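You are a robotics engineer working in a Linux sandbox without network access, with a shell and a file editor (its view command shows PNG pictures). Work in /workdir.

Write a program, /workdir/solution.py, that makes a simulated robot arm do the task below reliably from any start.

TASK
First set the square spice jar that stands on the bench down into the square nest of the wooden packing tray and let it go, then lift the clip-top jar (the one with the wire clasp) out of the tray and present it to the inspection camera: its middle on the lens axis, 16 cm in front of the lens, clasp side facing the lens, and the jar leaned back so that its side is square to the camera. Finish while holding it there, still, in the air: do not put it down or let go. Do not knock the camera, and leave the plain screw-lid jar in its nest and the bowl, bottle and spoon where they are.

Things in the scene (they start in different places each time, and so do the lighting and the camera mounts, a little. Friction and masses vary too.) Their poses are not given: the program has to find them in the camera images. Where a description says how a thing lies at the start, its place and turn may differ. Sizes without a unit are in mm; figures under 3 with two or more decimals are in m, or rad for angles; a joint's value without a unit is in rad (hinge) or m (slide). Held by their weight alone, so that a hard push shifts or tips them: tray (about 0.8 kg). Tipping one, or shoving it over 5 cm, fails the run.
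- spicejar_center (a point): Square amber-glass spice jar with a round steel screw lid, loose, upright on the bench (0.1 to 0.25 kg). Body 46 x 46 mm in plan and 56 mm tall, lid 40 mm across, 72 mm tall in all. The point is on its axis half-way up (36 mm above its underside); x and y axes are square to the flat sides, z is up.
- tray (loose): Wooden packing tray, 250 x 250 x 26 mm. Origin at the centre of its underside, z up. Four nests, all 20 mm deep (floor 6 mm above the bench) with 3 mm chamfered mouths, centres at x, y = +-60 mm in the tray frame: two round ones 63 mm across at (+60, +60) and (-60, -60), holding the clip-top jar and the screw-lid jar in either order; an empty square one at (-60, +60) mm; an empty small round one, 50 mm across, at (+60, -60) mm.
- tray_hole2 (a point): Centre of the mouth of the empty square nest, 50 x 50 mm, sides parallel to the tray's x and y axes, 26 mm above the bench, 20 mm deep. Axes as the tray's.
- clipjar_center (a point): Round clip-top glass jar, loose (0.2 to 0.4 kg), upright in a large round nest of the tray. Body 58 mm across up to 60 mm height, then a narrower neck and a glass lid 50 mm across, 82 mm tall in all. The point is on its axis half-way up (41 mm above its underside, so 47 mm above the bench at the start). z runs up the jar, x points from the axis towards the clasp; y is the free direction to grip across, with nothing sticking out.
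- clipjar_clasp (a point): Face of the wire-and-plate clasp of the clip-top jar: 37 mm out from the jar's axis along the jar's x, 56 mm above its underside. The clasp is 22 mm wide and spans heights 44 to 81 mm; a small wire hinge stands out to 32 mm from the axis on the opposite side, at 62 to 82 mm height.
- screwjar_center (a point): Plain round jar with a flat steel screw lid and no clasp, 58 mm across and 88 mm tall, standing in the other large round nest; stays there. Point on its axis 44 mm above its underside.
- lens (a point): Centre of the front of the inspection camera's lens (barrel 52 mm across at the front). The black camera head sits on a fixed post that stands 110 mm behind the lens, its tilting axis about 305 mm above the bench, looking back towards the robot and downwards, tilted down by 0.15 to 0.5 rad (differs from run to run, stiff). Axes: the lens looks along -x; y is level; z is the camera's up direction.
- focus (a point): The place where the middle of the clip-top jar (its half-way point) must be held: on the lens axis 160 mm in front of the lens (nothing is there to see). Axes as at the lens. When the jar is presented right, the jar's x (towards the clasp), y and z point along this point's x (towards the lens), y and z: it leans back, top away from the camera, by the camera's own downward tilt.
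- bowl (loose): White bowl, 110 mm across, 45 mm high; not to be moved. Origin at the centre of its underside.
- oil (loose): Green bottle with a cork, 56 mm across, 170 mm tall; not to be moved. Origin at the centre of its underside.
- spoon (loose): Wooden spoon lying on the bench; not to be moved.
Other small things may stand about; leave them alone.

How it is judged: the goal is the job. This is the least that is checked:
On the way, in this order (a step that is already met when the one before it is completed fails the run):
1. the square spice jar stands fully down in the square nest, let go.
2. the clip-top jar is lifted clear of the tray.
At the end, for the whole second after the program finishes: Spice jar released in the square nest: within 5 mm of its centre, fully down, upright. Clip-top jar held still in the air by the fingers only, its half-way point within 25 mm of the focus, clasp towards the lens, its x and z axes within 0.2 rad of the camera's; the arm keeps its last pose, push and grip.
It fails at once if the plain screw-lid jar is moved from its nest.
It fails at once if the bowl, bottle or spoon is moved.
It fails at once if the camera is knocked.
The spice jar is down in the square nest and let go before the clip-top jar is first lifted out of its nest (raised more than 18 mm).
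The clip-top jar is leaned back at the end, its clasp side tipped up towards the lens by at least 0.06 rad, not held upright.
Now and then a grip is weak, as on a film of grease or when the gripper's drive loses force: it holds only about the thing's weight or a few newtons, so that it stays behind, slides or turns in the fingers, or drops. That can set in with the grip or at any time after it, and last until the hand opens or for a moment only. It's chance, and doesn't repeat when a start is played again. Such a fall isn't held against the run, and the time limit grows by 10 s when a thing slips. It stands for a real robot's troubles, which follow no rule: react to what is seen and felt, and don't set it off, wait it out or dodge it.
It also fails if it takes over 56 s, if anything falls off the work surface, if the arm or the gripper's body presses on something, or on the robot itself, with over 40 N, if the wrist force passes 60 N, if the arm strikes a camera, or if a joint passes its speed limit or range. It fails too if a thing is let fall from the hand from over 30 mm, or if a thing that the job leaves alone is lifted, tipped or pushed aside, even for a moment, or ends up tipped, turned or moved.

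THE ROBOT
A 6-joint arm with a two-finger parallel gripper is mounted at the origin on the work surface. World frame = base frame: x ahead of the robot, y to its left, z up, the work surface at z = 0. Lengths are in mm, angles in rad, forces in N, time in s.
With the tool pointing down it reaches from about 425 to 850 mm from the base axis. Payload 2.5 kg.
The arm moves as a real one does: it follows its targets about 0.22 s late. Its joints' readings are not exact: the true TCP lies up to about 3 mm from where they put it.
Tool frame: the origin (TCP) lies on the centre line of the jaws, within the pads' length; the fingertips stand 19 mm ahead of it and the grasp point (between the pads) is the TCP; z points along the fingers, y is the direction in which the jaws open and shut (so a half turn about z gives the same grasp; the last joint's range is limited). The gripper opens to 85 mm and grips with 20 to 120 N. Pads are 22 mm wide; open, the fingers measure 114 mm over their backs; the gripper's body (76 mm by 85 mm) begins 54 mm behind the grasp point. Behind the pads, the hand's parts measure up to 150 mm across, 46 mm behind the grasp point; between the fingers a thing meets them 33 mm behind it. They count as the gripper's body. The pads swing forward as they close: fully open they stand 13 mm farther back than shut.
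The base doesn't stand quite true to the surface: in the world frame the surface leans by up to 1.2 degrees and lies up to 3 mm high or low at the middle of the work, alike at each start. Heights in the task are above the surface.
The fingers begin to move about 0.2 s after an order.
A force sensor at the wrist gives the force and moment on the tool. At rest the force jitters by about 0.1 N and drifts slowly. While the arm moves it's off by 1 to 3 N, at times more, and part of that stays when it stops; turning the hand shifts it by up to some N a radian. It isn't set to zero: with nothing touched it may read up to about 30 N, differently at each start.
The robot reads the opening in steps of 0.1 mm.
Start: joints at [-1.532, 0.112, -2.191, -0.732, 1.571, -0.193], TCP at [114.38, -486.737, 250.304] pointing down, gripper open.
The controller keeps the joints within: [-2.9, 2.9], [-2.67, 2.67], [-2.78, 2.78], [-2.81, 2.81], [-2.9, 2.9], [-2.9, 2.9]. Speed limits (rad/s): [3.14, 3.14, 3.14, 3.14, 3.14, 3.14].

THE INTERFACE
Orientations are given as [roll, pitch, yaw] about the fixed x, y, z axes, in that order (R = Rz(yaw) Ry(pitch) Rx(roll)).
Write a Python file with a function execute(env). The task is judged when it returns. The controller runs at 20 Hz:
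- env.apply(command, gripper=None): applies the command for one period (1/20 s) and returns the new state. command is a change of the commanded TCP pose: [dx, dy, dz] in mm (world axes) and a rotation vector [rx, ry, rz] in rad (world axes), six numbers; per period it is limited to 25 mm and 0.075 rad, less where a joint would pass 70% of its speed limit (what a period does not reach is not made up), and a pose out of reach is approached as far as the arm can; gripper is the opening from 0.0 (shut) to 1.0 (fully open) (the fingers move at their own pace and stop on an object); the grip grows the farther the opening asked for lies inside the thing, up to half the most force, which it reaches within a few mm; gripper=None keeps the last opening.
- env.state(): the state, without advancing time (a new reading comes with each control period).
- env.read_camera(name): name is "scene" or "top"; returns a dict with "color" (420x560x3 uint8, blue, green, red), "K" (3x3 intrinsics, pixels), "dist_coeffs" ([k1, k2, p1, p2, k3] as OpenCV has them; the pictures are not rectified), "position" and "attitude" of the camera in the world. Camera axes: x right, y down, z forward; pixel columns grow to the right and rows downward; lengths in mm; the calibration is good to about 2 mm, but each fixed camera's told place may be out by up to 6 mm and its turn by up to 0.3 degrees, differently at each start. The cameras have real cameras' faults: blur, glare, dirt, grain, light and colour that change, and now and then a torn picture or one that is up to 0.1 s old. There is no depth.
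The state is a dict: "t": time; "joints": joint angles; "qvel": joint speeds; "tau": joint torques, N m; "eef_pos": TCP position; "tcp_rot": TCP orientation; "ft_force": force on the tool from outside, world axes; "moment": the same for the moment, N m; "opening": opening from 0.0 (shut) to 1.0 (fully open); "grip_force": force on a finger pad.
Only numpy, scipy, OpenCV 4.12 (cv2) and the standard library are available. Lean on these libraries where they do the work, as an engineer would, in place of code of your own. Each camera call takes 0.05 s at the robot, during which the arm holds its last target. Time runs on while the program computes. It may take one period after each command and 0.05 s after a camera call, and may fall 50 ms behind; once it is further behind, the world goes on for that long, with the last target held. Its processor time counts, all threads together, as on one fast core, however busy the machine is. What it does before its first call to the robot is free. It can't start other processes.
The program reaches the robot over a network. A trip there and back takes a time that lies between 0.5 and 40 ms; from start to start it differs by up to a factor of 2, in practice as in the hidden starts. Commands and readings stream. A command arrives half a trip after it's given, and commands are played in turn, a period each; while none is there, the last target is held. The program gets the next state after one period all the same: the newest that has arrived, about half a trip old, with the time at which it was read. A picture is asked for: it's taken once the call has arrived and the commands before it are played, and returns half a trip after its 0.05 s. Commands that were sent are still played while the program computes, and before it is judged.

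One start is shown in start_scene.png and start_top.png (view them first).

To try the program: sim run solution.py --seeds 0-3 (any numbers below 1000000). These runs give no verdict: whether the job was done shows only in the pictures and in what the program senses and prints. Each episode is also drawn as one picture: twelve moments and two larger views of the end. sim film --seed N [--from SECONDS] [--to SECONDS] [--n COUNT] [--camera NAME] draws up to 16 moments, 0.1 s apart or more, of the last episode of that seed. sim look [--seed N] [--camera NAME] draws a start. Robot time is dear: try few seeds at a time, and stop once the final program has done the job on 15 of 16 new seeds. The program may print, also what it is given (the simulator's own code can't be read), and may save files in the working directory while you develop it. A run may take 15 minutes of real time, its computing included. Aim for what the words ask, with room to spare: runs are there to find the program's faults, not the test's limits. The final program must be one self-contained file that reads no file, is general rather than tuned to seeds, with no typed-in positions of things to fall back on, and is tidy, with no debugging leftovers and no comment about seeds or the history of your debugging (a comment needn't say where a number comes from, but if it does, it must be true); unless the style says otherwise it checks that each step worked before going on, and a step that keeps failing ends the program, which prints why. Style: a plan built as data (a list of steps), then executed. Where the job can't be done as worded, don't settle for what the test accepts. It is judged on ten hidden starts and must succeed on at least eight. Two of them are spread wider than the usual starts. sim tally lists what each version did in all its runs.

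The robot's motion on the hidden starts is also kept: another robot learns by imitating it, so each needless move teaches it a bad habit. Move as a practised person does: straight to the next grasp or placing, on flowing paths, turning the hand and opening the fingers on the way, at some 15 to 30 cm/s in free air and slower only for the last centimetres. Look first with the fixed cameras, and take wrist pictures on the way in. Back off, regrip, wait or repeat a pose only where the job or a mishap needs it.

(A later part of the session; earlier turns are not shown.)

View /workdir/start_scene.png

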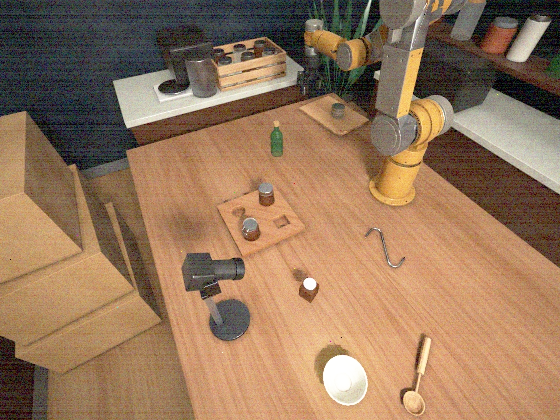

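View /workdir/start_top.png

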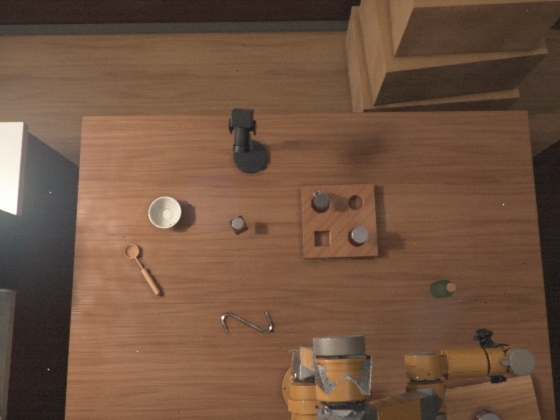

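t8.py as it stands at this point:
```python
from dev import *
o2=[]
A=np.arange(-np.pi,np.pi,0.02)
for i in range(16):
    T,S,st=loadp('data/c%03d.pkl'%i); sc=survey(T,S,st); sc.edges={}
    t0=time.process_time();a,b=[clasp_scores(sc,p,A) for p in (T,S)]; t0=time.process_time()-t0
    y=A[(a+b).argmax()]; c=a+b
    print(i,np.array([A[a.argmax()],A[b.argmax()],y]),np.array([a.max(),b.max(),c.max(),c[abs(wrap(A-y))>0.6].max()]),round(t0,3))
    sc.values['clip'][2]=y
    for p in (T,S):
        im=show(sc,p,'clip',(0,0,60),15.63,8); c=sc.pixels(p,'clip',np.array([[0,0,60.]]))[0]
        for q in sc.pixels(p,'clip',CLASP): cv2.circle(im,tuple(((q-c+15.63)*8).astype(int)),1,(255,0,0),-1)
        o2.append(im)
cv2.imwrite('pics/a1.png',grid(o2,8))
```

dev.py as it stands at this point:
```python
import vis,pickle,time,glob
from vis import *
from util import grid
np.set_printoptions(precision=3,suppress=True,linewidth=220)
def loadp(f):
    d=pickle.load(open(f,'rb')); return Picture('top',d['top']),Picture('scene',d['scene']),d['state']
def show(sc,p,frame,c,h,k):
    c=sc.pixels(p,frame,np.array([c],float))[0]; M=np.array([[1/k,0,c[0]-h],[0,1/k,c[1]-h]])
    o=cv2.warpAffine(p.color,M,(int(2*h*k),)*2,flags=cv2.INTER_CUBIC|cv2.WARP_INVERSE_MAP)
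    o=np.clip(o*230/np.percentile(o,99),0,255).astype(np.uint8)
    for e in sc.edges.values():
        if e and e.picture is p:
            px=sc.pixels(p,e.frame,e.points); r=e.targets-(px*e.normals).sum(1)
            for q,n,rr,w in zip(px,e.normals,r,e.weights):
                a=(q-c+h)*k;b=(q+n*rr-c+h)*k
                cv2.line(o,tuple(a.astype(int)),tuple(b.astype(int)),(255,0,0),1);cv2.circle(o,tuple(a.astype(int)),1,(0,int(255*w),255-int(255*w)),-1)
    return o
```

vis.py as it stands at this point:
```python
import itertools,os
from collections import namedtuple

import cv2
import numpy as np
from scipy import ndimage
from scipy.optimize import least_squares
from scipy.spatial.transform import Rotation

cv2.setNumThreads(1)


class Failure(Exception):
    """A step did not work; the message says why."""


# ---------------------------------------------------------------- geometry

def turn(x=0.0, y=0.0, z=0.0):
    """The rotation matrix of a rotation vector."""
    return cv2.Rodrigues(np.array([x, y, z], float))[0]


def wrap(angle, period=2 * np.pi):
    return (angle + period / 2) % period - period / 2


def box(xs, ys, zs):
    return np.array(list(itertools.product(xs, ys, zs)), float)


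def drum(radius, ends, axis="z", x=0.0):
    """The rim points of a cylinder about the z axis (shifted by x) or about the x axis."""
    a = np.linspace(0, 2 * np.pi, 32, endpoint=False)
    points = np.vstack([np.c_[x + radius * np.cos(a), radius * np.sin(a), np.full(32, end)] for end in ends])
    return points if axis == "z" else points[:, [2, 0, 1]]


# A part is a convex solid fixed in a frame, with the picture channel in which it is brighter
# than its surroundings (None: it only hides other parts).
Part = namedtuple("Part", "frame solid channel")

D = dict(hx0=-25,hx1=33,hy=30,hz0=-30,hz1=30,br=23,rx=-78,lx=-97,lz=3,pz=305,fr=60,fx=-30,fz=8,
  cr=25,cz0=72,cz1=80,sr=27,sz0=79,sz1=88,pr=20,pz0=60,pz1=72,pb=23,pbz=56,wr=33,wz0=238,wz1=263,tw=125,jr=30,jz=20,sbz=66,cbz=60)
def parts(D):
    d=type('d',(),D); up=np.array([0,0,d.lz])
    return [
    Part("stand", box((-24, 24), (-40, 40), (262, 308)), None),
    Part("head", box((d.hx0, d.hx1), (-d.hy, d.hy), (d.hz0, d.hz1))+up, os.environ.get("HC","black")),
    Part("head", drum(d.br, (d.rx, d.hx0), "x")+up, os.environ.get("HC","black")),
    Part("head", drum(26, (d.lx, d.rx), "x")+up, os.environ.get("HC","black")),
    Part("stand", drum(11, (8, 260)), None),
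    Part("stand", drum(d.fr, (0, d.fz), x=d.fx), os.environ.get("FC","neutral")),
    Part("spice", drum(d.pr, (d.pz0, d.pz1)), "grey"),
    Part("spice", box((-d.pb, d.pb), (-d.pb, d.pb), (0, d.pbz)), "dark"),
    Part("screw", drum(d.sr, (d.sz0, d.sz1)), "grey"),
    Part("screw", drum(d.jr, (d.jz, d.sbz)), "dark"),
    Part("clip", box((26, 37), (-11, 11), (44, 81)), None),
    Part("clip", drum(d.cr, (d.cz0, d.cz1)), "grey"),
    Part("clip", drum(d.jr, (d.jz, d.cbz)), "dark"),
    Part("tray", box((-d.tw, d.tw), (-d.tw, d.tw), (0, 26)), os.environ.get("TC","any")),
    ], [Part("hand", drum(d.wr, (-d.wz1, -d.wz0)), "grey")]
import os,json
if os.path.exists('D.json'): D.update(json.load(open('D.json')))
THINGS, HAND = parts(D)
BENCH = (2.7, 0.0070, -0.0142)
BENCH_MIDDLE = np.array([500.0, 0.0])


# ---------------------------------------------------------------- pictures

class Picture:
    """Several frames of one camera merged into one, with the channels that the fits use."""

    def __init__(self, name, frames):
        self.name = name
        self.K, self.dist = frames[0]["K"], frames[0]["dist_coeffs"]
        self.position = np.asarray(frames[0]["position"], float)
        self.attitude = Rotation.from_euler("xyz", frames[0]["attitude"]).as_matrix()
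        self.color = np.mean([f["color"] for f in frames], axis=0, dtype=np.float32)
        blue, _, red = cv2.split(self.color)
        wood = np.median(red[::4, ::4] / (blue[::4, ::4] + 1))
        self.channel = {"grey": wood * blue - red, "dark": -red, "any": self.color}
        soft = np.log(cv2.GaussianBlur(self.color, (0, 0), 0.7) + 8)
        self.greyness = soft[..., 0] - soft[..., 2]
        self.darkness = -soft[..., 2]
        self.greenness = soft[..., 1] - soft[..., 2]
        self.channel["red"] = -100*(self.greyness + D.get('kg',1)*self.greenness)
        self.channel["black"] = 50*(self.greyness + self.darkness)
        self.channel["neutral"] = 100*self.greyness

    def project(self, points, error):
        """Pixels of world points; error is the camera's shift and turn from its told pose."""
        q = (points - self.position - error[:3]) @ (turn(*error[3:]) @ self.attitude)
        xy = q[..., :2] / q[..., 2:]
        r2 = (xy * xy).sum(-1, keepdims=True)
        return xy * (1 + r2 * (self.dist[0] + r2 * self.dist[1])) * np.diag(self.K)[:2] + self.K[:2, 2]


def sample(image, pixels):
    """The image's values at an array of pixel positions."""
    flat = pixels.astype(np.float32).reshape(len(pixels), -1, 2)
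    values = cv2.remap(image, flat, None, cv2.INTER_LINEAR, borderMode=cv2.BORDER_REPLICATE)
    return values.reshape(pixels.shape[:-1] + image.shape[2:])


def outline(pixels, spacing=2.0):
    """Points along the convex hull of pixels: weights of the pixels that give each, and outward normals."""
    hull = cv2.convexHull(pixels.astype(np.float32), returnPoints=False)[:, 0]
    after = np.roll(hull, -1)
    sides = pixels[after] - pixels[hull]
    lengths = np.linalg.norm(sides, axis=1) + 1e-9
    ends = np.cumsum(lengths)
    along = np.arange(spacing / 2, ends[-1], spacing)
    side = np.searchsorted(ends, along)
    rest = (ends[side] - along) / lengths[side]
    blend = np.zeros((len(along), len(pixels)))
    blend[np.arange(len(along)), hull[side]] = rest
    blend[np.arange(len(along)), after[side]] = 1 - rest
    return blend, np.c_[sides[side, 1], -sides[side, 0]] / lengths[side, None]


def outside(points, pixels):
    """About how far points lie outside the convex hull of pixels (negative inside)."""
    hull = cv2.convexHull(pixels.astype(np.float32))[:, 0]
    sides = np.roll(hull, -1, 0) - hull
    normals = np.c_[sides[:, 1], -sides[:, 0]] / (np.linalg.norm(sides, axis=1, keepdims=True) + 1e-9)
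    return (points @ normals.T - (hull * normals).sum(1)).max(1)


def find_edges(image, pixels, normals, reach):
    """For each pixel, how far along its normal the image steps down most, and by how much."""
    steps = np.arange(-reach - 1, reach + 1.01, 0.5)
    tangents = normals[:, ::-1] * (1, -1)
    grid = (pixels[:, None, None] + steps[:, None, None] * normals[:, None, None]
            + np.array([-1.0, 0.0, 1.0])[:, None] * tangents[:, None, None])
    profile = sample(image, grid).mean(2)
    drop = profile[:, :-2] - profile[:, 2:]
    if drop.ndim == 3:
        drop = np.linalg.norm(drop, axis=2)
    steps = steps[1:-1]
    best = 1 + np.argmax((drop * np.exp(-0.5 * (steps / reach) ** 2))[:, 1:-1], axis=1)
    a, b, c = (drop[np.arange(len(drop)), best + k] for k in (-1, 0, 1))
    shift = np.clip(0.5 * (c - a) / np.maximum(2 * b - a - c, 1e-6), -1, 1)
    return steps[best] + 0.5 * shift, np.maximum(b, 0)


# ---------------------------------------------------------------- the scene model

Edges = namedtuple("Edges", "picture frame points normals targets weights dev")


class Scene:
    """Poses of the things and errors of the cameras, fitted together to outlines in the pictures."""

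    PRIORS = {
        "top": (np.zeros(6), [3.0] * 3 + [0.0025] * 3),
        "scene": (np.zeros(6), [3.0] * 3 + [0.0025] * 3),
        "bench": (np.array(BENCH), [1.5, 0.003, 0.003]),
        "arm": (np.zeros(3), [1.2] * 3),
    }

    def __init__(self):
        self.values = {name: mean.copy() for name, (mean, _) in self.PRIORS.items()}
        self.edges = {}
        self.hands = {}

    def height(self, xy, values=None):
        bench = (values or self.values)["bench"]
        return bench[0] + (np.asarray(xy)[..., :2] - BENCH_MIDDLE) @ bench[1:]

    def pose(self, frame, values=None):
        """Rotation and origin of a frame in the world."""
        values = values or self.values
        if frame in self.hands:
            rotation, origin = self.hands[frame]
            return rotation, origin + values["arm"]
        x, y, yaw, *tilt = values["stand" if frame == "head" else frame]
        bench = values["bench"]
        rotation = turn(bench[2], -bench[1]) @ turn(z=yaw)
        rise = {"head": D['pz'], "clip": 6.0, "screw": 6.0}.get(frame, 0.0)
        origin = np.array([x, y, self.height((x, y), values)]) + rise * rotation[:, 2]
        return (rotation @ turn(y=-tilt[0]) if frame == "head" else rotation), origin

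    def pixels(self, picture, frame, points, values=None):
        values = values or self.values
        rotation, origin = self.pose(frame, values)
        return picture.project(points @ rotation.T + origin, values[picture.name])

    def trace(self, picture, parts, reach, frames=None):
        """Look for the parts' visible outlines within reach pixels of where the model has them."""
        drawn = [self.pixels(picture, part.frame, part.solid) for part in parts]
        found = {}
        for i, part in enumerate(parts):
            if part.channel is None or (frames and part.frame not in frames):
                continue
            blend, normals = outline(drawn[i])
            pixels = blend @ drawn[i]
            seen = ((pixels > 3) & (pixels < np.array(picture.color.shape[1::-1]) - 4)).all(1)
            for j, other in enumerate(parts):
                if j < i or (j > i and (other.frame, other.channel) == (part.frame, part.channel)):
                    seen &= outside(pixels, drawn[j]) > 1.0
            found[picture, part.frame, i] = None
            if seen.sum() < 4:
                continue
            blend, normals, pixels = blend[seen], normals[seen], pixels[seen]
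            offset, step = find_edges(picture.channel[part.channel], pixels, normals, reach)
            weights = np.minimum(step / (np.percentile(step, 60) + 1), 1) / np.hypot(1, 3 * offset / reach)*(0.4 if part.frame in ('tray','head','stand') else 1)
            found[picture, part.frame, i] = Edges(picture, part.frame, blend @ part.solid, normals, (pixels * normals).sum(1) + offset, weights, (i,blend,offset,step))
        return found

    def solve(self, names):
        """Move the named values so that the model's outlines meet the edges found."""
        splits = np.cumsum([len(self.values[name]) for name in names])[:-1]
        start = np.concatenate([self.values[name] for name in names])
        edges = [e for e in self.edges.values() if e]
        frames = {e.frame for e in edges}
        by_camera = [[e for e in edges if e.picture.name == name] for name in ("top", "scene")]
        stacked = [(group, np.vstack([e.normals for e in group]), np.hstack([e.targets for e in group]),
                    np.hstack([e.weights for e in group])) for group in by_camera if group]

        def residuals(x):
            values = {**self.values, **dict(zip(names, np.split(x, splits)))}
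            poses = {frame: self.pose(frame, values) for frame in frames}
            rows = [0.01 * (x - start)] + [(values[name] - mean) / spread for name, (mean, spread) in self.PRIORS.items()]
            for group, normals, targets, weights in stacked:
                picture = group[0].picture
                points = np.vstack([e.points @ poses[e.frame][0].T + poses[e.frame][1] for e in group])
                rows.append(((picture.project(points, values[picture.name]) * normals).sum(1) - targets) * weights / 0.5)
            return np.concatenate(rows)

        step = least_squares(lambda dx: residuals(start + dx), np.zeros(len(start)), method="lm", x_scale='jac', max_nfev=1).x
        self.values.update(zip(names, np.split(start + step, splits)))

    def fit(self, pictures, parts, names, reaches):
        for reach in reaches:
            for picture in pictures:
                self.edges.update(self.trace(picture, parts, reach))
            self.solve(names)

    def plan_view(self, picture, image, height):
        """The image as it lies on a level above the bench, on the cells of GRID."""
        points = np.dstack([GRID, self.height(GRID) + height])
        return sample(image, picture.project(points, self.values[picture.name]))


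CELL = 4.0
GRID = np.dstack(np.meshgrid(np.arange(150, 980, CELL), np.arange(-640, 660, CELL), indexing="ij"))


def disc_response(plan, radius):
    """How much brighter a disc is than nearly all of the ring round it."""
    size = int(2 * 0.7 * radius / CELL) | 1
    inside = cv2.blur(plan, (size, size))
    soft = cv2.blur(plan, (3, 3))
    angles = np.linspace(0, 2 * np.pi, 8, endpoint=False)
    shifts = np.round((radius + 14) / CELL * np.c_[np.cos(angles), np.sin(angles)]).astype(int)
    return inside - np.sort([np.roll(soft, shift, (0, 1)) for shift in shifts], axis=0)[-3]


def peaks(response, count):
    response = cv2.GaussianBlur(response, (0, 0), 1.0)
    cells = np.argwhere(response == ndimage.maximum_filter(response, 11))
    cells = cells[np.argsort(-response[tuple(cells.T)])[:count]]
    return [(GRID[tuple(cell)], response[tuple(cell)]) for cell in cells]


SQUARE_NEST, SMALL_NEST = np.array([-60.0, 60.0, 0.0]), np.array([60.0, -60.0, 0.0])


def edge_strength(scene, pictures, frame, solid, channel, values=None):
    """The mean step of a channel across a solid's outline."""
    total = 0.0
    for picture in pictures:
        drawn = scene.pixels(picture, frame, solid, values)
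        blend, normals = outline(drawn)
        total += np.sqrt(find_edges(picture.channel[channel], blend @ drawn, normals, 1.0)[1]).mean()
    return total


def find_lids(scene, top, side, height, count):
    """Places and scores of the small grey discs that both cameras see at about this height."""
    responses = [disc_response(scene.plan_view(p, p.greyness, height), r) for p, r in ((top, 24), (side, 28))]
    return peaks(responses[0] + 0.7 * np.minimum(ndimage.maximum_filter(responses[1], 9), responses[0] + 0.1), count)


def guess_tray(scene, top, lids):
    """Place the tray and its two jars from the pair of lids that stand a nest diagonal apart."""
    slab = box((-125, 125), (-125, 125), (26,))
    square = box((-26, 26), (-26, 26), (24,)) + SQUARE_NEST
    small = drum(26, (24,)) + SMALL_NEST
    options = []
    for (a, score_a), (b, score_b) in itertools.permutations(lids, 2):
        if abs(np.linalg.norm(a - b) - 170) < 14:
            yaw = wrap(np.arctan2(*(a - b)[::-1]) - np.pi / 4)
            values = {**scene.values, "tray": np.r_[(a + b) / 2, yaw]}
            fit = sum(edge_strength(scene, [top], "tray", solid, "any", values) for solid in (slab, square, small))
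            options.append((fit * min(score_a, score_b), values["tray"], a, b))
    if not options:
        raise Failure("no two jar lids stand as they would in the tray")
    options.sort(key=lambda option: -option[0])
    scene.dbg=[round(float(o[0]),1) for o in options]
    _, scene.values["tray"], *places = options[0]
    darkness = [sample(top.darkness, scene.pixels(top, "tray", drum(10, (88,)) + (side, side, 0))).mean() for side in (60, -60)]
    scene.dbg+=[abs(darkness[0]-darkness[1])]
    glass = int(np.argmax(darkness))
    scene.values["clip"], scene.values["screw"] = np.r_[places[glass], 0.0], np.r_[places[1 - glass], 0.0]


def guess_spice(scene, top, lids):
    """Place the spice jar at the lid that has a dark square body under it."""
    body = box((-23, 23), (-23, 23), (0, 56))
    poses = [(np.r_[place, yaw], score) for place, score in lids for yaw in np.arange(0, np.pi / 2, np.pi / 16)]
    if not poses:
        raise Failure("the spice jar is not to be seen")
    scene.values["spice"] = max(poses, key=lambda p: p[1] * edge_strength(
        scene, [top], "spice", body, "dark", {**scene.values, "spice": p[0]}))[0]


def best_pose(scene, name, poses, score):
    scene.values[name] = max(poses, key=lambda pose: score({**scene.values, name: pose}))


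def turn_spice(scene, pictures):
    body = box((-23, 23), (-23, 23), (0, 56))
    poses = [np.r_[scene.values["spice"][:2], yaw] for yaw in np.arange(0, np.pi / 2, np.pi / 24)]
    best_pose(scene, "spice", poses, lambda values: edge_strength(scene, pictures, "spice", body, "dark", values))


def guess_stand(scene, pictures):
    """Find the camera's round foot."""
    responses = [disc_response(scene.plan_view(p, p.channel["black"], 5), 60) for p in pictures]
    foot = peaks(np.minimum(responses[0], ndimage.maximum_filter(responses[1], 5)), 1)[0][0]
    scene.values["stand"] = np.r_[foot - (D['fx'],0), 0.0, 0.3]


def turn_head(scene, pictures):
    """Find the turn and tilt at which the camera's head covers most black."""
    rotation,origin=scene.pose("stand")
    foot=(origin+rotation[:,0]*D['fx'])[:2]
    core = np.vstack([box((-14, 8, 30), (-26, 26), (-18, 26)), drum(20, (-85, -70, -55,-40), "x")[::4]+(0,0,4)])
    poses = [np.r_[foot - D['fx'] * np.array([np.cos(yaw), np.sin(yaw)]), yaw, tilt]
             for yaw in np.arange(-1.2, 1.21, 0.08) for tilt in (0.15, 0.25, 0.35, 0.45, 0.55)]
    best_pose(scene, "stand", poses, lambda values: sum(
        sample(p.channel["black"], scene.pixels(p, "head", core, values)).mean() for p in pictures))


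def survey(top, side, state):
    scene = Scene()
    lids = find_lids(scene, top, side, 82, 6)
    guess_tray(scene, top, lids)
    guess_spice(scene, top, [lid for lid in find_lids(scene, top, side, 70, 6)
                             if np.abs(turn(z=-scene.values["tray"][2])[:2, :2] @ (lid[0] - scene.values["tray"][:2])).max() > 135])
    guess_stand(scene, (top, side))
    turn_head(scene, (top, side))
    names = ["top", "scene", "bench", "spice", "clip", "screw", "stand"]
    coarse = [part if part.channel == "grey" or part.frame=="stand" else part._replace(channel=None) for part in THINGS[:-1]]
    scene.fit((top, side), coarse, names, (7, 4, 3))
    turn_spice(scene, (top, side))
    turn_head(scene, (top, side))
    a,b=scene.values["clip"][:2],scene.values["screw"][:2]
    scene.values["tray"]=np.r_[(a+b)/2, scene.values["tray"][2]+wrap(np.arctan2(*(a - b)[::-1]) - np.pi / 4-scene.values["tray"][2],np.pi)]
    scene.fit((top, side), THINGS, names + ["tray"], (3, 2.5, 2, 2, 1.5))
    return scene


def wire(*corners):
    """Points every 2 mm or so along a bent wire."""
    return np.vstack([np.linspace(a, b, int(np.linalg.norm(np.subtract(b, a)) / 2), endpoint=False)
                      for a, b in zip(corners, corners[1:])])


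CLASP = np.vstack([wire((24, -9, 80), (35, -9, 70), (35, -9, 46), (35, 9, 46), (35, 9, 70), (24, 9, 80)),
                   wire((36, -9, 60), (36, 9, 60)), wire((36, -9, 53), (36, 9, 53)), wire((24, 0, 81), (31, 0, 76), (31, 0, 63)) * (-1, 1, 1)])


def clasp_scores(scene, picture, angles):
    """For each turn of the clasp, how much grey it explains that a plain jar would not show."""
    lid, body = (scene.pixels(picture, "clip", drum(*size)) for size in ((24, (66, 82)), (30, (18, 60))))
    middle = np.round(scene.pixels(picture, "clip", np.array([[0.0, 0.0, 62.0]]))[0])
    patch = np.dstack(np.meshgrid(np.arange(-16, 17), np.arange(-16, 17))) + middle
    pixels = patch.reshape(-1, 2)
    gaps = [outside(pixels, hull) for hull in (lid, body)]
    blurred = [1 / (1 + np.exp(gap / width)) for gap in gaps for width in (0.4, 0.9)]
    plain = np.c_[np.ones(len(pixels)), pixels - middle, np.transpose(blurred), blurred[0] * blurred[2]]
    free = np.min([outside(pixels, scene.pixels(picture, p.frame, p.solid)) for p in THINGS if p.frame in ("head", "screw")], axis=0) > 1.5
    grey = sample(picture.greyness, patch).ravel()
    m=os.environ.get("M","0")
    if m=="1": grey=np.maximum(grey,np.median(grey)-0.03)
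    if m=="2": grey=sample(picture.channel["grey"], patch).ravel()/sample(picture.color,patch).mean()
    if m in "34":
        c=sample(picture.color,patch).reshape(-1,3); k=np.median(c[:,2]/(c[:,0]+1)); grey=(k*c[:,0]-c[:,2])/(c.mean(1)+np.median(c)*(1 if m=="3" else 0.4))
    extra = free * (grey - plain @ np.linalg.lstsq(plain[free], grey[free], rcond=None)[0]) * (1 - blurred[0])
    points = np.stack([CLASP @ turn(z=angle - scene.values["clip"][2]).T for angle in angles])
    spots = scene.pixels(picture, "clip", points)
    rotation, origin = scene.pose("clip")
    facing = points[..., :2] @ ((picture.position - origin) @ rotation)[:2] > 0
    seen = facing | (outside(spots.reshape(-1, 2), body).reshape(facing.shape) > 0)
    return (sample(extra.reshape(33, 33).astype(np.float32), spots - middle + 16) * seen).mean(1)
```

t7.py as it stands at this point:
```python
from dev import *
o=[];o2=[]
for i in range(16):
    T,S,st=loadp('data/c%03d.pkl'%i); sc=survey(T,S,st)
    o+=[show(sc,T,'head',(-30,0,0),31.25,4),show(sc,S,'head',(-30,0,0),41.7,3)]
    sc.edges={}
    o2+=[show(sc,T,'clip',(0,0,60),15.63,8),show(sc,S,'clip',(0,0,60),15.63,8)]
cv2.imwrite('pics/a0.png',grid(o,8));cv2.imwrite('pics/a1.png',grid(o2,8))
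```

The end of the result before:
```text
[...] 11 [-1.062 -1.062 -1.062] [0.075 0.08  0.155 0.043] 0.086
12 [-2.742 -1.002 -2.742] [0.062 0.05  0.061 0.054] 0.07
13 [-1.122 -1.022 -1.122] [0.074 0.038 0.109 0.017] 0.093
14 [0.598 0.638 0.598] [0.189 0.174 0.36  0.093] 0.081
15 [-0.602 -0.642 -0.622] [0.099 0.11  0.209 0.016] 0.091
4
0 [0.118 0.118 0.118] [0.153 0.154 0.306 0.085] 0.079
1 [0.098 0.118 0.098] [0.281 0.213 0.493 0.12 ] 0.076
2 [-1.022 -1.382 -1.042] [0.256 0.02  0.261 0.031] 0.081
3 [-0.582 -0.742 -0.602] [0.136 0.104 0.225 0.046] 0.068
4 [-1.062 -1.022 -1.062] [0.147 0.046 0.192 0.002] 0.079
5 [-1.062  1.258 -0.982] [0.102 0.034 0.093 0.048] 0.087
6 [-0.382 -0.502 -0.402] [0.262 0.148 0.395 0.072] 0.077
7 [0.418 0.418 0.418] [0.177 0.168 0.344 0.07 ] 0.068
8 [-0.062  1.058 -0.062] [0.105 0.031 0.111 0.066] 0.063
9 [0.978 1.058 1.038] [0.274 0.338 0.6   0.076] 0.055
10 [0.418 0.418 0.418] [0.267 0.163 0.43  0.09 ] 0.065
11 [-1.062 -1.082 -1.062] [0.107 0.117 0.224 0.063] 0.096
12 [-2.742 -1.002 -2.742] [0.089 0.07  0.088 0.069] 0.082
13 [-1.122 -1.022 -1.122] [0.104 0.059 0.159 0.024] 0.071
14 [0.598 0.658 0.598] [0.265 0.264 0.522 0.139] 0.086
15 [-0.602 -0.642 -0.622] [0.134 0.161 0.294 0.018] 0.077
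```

```bash
cd /workdir; python3 - <<'E'
s=open('vis.py').read()
a=s.index('    m=os.environ.get("M"');b=s.index("    points = np.stack([CLASP")
s=s[:a]+'''    grey=np.maximum(grey,np.median(grey)-0.03)
    both = np.c_[grey, sample(picture.darkness, patch).ravel()]
    odd = both - plain @ np.linalg.lstsq(plain[free], both[free], rcond=None)[0]
    extra = free * (1 - blurred[0]) * (odd[:, 0] * (1 - float(os.environ.get("B",0.5)) * blurred[2]) + float(os.environ.get("M",0.2)) * np.abs(odd[:, 1]) * (gaps[1] > 1))
'''+s[b:]
open('vis.py','w').write(s)
E
for m in 0 0.2 0.4; do echo $m; M=$m python3 t8.py; done
```

```text
0
0 [ 0.098 -0.642  0.058] [0.11  0.103 0.188 0.086] 0.093
1 [0.098 0.078 0.098] [0.202 0.133 0.335 0.067] 0.099
2 [-1.042 -1.222 -1.082] [0.184 0.025 0.203 0.039] 0.072
3 [-0.582 -0.722 -0.602] [0.11  0.097 0.199 0.06 ] 0.09
4 [-1.062 -0.842 -1.042] [0.137 0.054 0.185 0.048] 0.068
5 [-1.102 -2.442 -1.102] [0.096 0.017 0.1   0.036] 0.073
6 [-0.422 -0.542 -0.462] [0.181 0.117 0.296 0.064] 0.065
7 [0.418 0.398 0.398] [0.116 0.068 0.184 0.044] 0.085
8 [-0.082 -3.002 -0.082] [0.095 0.035 0.103 0.055] 0.078
9 [0.978 1.058 1.018] [0.202 0.093 0.29  0.051] 0.089
10 [0.398 0.358 0.378] [0.181 0.051 0.231 0.039] 0.084
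11 [-1.102 -1.022 -1.062] [0.093 0.091 0.182 0.06 ] 0.092
12 [-2.702 -0.982 -1.002] [0.039 0.05  0.08  0.051] 0.091
13 [-1.162 -1.002 -1.102] [0.077 0.059 0.13  0.032] 0.073
14 [0.598 0.618 0.598] [0.2   0.075 0.274 0.064] 0.066
15 [-0.602 -0.622 -0.622] [0.107 0.12  0.226 0.044] 0.08
0.2
0 [ 0.098 -0.642  0.058] [0.127 0.114 0.215 0.105] 0.104
1 [0.098 0.078 0.078] [0.21  0.145 0.355 0.087] 0.093
2 [-1.082 -1.202 -1.082] [0.198 0.041 0.234 0.059] 0.066
3 [-0.602 -0.702 -0.642] [0.128 0.138 0.261 0.081] 0.084
4 [-1.042 -0.842 -1.002] [0.156 0.078 0.227 0.054] 0.091
5 [-1.102 -2.442 -1.102] [0.115 0.024 0.127 0.048] 0.085
6 [-0.462 -0.502 -0.462] [0.186 0.146 0.331 0.079] 0.074
7 [0.418 0.398 0.398] [0.128 0.069 0.197 0.065] 0.107
8 [-0.082 -3.002 -0.082] [0.113 0.038 0.122 0.058] 0.087
9 [0.978 1.058 1.018] [0.207 0.093 0.295 0.071] 0.071
10 [0.418 0.358 0.378] [0.189 0.053 0.24  0.054] 0.07
11 [-1.102 -1.022 -1.082] [0.102 0.11  0.209 0.068] 0.075
12 [-1.002 -0.962 -1.002] [0.057 0.056 0.112 0.07 ] 0.078
13 [-1.162 -1.002 -1.102] [0.086 0.074 0.153 0.048] 0.077
14 [0.598 0.598 0.598] [0.208 0.076 0.284 0.08 ] 0.069
15 [-0.622 -0.622 -0.622] [0.119 0.139 0.258 0.063] 0.089
0.4
0 [ 0.098 -0.602  0.038] [0.145 0.125 0.243 0.12 ] 0.068
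1 [0.078 0.078 0.078] [0.22  0.156 0.375 0.094] 0.064
2 [-1.102 -1.202 -1.122] [0.215 0.057 0.268 0.057] 0.077
3 [-0.642 -0.702 -0.682] [0.149 0.179 0.325 0.129] 0.065
4 [-1.002 -0.822 -0.982] [0.177 0.102 0.27  0.064] 0.075
5 [-1.062 -2.862 -1.062] [0.135 0.04  0.156 0.061] 0.085
6 [-0.462 -0.502 -0.462] [0.19  0.175 0.366 0.094] 0.097
7 [0.418 0.398 0.398] [0.14  0.069 0.209 0.086] 0.11
8 [-0.062 -2.982 -0.062] [0.131 0.04  0.142 0.061] 0.097
9 [0.978 1.058 1.038] [0.211 0.094 0.3   0.09 ] 0.078
10 [0.418 0.338 0.378] [0.198 0.054 0.248 0.075] 0.093
11 [-1.142 -1.022 -1.102] [0.112 0.128 0.238 0.075] 0.083
12 [-1.002 -0.962 -1.002] [0.083 0.061 0.144 0.089] 0.089
13 [-1.202 -0.942 -1.102] [0.096 0.089 0.177 0.064] 0.076
14 [0.598 0.578 0.598] [0.217 0.078 0.295 0.096] 0.077
15 [-0.622 -0.622 -0.622] [0.131 0.158 0.289 0.081] 0.073
```

```bash
cd /workdir; cat > t9.py <<'E'
from dev import *
for f in sorted(glob.glob('data/c*.pkl')):
    d=pickle.load(open(f,'rb')); o=[]
    for n in ('top','scene'):
        a=np.array([cv2.blur(x['color'],(5,5)) for x in d[n]]).astype(np.float32); a/=a.mean((1,2,3),keepdims=True)/100; m=np.median(a,0)
        o.append(np.abs(a-m).mean((2,3)).max(1).round(1))
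    print(d['state']['eef_pos'],d['state']['tcp_rot'],*o)
log,pics=pickle.load(open('data/probe0.pkl','rb'))
for p,r,s in log[::40]: print(s['eef_pos'],s['joints'])
E
python3 t9.py; cat > p2.py <<'E'
import numpy as np
def execute(env):
    for i in range(30):
        s=env.apply(np.zeros(6))
        if i%4==0: print(s['t'],s['eef_pos'].round(2),s['tcp_rot'].round(4))
E
sim run p2.py --seeds 1
```

```text
[ 114.316 -485.412  246.771] [-3.14   0.009 -1.34 ] [1.  1.9 1.7 0.9 0.5 0.8 0.7 1. ] [13.1 12.7 11.8 11.3 12.1 12.  12.9 13.1]
[ 114.319 -485.409  246.768] [-3.14   0.009 -1.34 ] [0.6 0.5 0.7 0.6 0.8 0.7] [5.3 4.3 2.5 2.5 2.  3.4]
[ 114.321 -485.409  246.768] [-3.14   0.009 -1.34 ] [5.6 4.2 4.1 5.4 5.4 5.3] [3.8 3.2 1.9 1.8 1.3 2.5]
[ 114.321 -485.408  246.766] [-3.14   0.009 -1.34 ] [1.1 1.  0.9 1.2 1.  1.3] [3.4 3.3 3.1 1.9 2.1 2. ]
[ 114.319 -485.408  246.767] [-3.14   0.009 -1.34 ] [ 6.   3.5  4.4  4.3  8.2 10.4] [9.5 8.8 7.7 5.2 5.7 5.6]
[ 114.32  -485.41   246.771] [-3.14   0.009 -1.34 ] [0.4 0.5 0.5 0.3 0.5 0.4] [5.4 6.8 7.4 5.1 7.7 5.2]
[ 114.315 -485.41   246.77 ] [-3.14   0.009 -1.34 ] [5.7 4.3 4.5 5.3 7.7 9. ] [2.4 3.4 3.  2.8 3.8 2.1]
[ 114.317 -485.41   246.768] [-3.14   0.009 -1.34 ] [0.9 0.9 1.6 0.7 1.1 2.1] [1.5 1.5 1.3 0.8 1.  1. ]
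[ 114.32  -485.405  246.764] [-3.14   0.009 -1.34 ] [10.3 12.   5.7  6.5 12.   9.9] [0.4 0.5 0.5 0.4 0.4 0.6]
[ 114.32  -485.41   246.771] [-3.14   0.009 -1.34 ] [2.  2.3 2.4 2.5 3.1 2.5] [1.  1.  1.4 0.9 1.2 1.2]
[ 114.319 -485.408  246.764] [-3.14   0.009 -1.34 ] [1.2 1.8 1.1 1.2 1.1 1.3] [0.6 0.7 0.8 0.7 0.8 0.8]
[ 114.322 -485.408  246.767] [-3.14   0.009 -1.34 ] [18.5 22.3 12.5 12.2 21.4 18.1] [0.1 0.1 0.1 0.1 0.1 0.1]
[ 114.321 -485.408  246.766] [-3.14   0.009 -1.34 ] [1.3 0.7 0.7 0.6 0.6 0.6] [1.5 1.2 0.7 0.7 0.5 0.9]
[ 114.32  -485.409  246.769] [-3.14   0.009 -1.34 ] [2.8 2.2 1.9 3.  1.9 2.2] [0.8 0.8 0.9 0.7 0.9 0.6]
[ 114.319 -485.405  246.762] [-3.14   0.009 -1.34 ] [20.7 25.9 11.9 11.5 21.  18.5] [25.1 14.9 14.3 13.1 16.2 26. ]
[ 114.316 -485.407  246.766] [-3.14   0.009 -1.34 ] [0.6 0.6 1.1 1.1 0.6 0.7] [4.3 3.5 1.9 1.9 1.5 2.6]
[ 114.322 -485.435  246.797] [-1.533  0.117 -2.191 -0.727  1.571 -0.192]
[ 408.516 -337.049  263.338] [-0.872  0.16  -2.086 -0.686  1.571 -0.244]
[450.384 -55.417 125.979] [-0.335  0.449 -2.49  -1.379  1.572 -0.328]
[450.102 -51.252  48.643] [-0.327  0.806 -2.474 -1.719  1.572 -0.327]
[450.105 -51.252  28.658] [-0.327  0.895 -2.455 -1.789  1.572 -0.327]
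[483.992 -59.202  72.617] [-0.32   0.697 -2.372 -1.507  1.572 -0.319]
[ 778.826 -121.075   49.153] [-0.276  1.156 -1.117 -0.708  1.572 -0.276]
[ 780.068 -121.333   34.16 ] [-0.276  1.19  -1.105 -0.733  1.572 -0.276]
[ 769.227 -114.862   71.256] [-0.272  1.087 -1.186 -0.707  1.572 -0.298]
[520.129  48.627  83.535] [-0.093  0.674 -2.255 -1.366  1.576 -0.793]
[519.666 243.693  84.491] [ 0.274  0.721 -2.068 -1.225  1.564  0.931]
[618.91  377.763  50.636] [ 0.417  1.022 -1.442 -0.896  1.565  0.419]
[620.073 378.677  34.661] [ 0.418  1.061 -1.43  -0.928  1.565  0.418]
[620.582 379.026  17.182] [ 0.418  1.103 -1.416 -0.958  1.564  0.418]
[485.82  185.648  74.276] [ 0.182  0.708 -2.26  -1.408  1.567  0.182]
[480.08  178.677  39.151] [ 0.17   0.832 -2.267 -1.537  1.567  0.17 ]
[480.086 178.68   19.161] [ 0.17   0.905 -2.25  -1.593  1.567  0.17 ]
[456.419  30.784 148.231] [-0.143  0.354 -2.465 -1.259  1.57  -0.142]
[ 440.118 -231.21   133.58 ] [-0.678  0.467 -2.339 -1.244  1.573 -0.378]
[499.602  47.694 203.003] [-0.097  0.242 -2.264 -0.944  1.573 -0.395]
seed 1: ran (2.8 s)
  peaks (forces smoothed over 0.04 s; joint_speed as a share of its limit): {'wrist_N': 0.02, 'joint_speed': 0.0}
  printed:
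    0.05 [ 114.32 -485.42  246.78] [-3.1397  0.0095 -1.34  ]
    0.25 [ 114.32 -485.43  246.79] [-3.1397  0.0094 -1.34  ]
    0.45 [ 114.32 -485.44  246.8 ] [-3.1397  0.0094 -1.34  ]
    0.65 [ 114.32 -485.44  246.8 ] [-3.1398  0.0094 -1.34  ]
    0.85 [ 114.32 -485.44  246.81] [-3.1398  0.0094 -1.34  ]
    1.05 [ 114.32 -485.44  246.8 ] [-3.1398  0.0094 -1.34  ]
    1.25 [ 114.33 -485.44  246.8 ] [-3.1398  0.0094 -1.34  ]
    1.45 [ 114.32 -485.44  246.8 ] [-3.1398  0.0094 -1.34  ]
seed 1 drawn, picture: /workdir/pics/film_18_1.png
1 run
```

```bash
cd /workdir; python3 - <<'E'
s=open('vis.py').read()
s=s.replace('''(odd[:, 0] * (1 - float(os.environ.get("B",0.5)) * blurred[2]) + float(os.environ.get("M",0.2)) * np.abs''','''(odd[:, 0] + 0.25 * np.abs''')
s=s.replace('''    scene.fit((top, side), THINGS, names + ["tray"], (3, 2.5, 2, 2, 1.5))
''','''    scene.fit((top, side), THINGS, names + ["tray"], (3, 2.5, 2, 2, 1.5))
    angles = np.arange(-np.pi, np.pi, 0.025)
    scores = sum(clasp_scores(scene, p, angles) for p in (top, side)) * (1 + 0.3 * np.cos(angles))
    scene.clasp = angles[np.argmax(scores)]
''')
s=s.replace('''            for group, normals, targets, weights in stacked:''','''            for jar, nest in self.nests.items():
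                rows.append((self.pose(jar, values)[1] - poses["tray"][0] @ nest - poses["tray"][1])[:2] / 0.5)
            for group, normals, targets, weights in stacked:''').replace("        self.hands = {}\n","        self.hands = {}\n        self.nests = {}\n")
s=s.replace('''    scene.fit((top, side), THINGS, names + ["tray"]''','''    R,t=scene.pose("tray")
    for jar in ("clip","screw"): scene.nests[jar]=np.r_[60*np.sign((scene.pose(jar)[1]-t)@R)[:2],6]
    scene.fit((top, side), THINGS, names + ["tray"]''')
s=s.replace("BENCH = (2.7, 0.0070, -0.0142)","BENCH = (2.3, 0.0067, -0.0140)")
s+='''

def see_hand(scene, pictures, rotation, origin):
    """Correct the cameras against the arm, from the cap on its wrist."""
    frame = "hand %d" % len(scene.hands)
    scene.hands[frame] = rotation, origin
    scene.fit(pictures, [part._replace(frame=frame) for part in HAND], list(scene.values), (4, 2.5, 1.5))


def find_bystanders(scene, top, side):
    """Where the bottle and the bowl stand."""
    green = [disc_response(scene.plan_view(p, p.greenness-0.5*p.greyness, 50), 28) for p in (top, side)]
    white = [disc_response(scene.plan_view(p, p.greyness - p.darkness, 40), 55) for p in (top, side)]
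    return peaks(green[0], 3), peaks(white[0], 3)
'''
open('vis.py','w').write(s)
E
cat > t10.py <<'E'
from dev import *
for i in range(16):
    T,S,st=loadp('data/c%03d.pkl'%i); sc=survey(T,S,st)
    print(i,sc.values['tray'],round(sc.clasp,2),[[(p,round(float(s),2)) for p,s in l] for l in find_bystanders(sc,T,S)])
log,pics=pickle.load(open('data/probe0.pkl','rb'))
T,S,st=loadp('data/c000.pkl'); sc=survey(T,S,st);o=[]
for st,t,s in pics:
    P=Picture('top',t),Picture('scene',s)
    see_hand(sc,P if o else P[:1],Rotation.from_euler('xyz',st['tcp_rot']).as_matrix(),st['eef_pos'])
    print(sc.values['tray'],sc.values['arm'],sc.values['top'],sc.values['scene'],sc.values['bench'])
    o+=[show(sc,p,list(sc.hands)[-1],(0,0,-240),25,10) for p in P]
cv2.imwrite('pics/a0.png',grid(o,4))
E
python3 t10.py
```

View /workdir/pics/a0.png

```text
0 [ 509.848 -277.364   -0.338] 0.08 [[(array([ 338., -416.]), 0.21), (array([ 438., -324.]), 0.03), (array([ 170., -620.]), 0.02)], [(array([554., 500.]), 0.68), (array([ 606., -256.]), 0.21), (array([166., -52.]), 0.2)]]
1 [628.438 -99.793   0.319] 0.11 [[(array([ 374., -444.]), 0.17), (array([ 598., -180.]), 0.06), (array([674., -28.]), 0.04)], [(array([646., 572.]), 0.58), (array([162., -64.]), 0.21), (array([ 178., -108.]), 0.16)]]
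2 [ 612.925 -161.408   -0.284] -1.09 [[(array([ 370., -404.]), 0.15), (array([ 946., -640.]), 0.05), (array([254., 412.]), 0.03)], [(array([646., 464.]), 0.66), (array([ 714., -124.]), 0.24), (array([898.,  80.]), 0.22)]]
3 [ 521.663 -220.008    0.061] -0.62 [[(array([ 346., -392.]), 0.17), (array([338., 528.]), 0.05), (array([ 470., -288.]), 0.04)], [(array([578., 476.]), 0.49), (array([898., 132.]), 0.26), (array([ 510., -296.]), 0.22)]]
4 [ 638.479 -241.122   -0.294] -0.92 [[(array([ 358., -392.]), 0.26), (array([ 942., -640.]), 0.04), (array([ 570., -288.]), 0.04)], [(array([614., 492.]), 0.55), (array([ 742., -212.]), 0.19), (array([150., 656.]), 0.11)]]
5 [ 567.523 -201.904   -0.155] -1.07 [[(array([ 394., -404.]), 0.14), (array([ 966., -224.]), 0.06), (array([490., 484.]), 0.06)], [(array([622., 464.]), 0.38), (array([ 534., -268.]), 0.27), (array([150., -76.]), 0.21)]]
6 [ 591.667 -195.281   -0.086] -0.44 [[(array([ 410., -496.]), 0.22), (array([ 978., -536.]), 0.11), (array([ 978., -220.]), 0.1)], [(array([562., 520.]), 0.71), (array([ 554., -268.]), 0.27), (array([894., 292.]), 0.17)]]
7 [518.615 -12.54   -0.193] 0.41 [[(array([ 338., -412.]), 0.21), (array([ 950., -624.]), 0.06), (array([454., -60.]), 0.05)], [(array([610., 472.]), 0.57), (array([162., -52.]), 0.22), (array([610.,  48.]), 0.16)]]
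8 [ 587.548 -168.483    0.196] -0.07 [[(array([ 310., -456.]), 0.23), (array([ 950., -156.]), 0.05), (array([574., 408.]), 0.03)], [(array([578., 492.]), 0.77), (array([ 582., -252.]), 0.28), (array([166., -60.]), 0.24)]]
9 [ 466.499 -306.137    0.192] 1.03 [[(array([ 270., -512.]), 0.14), (array([ 970., -220.]), 0.02), (array([ 418., -392.]), 0.02)], [(array([562., 496.]), 0.37), (array([ 430., -400.]), 0.21), (array([178., -52.]), 0.17)]]
10 [ 559.733 -177.404   -0.245] 0.36 [[(array([ 362., -408.]), 0.18), (array([414., 516.]), 0.04), (array([274., 492.]), 0.03)], [(array([582., 548.]), 0.64), (array([ 658., -132.]), 0.22), (array([158., -24.]), 0.21)]]
11 [500.465 -75.332  -0.328] -1.04 [[(array([ 330., -452.]), 0.11), (array([582., -44.]), 0.03), (array([ 430., -120.]), 0.03)], [(array([610., 476.]), 0.36), (array([ 446., -128.]), 0.17), (array([ 978., -208.]), 0.12)]]
12 [ 478.225 -202.345   -0.221] -0.99 [[(array([ 410., -400.]), 0.19), (array([ 974., -284.]), 0.05), (array([ 978., -452.]), 0.04)], [(array([554., 484.]), 0.53), (array([ 566., -176.]), 0.26), (array([ 174., -100.]), 0.2)]]
13 [ 512.571 -126.676   -0.168] -1.09 [[(array([ 390., -476.]), 0.16), (array([590., -84.]), 0.06), (array([ 446., -180.]), 0.05)], [(array([626., 528.]), 0.52), (array([586., -92.]), 0.25), (array([ 490., -200.]), 0.15)]]
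14 [ 607.067 -231.08     0.251] 0.61 [[(array([ 322., -472.]), 0.16), (array([370., 568.]), 0.04), (array([ 658., -164.]), 0.04)], [(array([618., 448.]), 0.52), (array([ 606., -300.]), 0.2), (array([850., 560.]), 0.17)]]
15 [ 544.835 -157.785   -0.321] -0.62 [[(array([ 354., -408.]), 0.14), (array([ 626., -124.]), 0.03), (array([ 942., -304.]), 0.02)], [(array([570., 496.]), 0.55), (array([ 494., -212.]), 0.27), (array([822., 544.]), 0.2)]]
[ 509.668 -279.407   -0.338] [ 0.027  0.244 -0.307] [-0.384 -0.965  0.524 -0.001  0.     0.002] [ 0.224 -0.583 -0.421 -0.001 -0.001 -0.001] [ 2.753  0.005 -0.013]
[ 509.84  -278.709   -0.337] [-0.022 -0.042 -0.691] [-0.495 -0.685  2.15  -0.001  0.     0.002] [ 0.645  0.92   0.112 -0.001 -0.    -0.001] [ 2.815  0.005 -0.013]
[ 510.386 -278.325   -0.337] [-0.101 -0.197 -1.112] [-0.675 -1.143  3.863  0.    -0.     0.002] [ 1.319  2.343  0.779 -0.002 -0.    -0.001] [ 2.876  0.005 -0.013]
[ 510.529 -278.039   -0.337] [-0.104 -0.23  -1.298] [-1.182 -2.224  4.497  0.001 -0.     0.002] [ 1.845  3.639  1.795 -0.002  0.    -0.   ] [ 2.755  0.005 -0.013]
[ 510.791 -277.767   -0.336] [-0.017 -0.082 -1.177] [-0.427 -1.883  4.956  0.001  0.     0.002] [ 0.539  2.392  1.892 -0.    -0.001  0.   ] [ 2.427  0.005 -0.011]
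[ 510.565 -277.822   -0.337] [-0.09  -0.122 -1.203] [-0.368 -2.528  5.109  0.001  0.     0.002] [ 0.935  3.278  1.085 -0.001 -0.    -0.   ] [ 2.631  0.005 -0.012]
```

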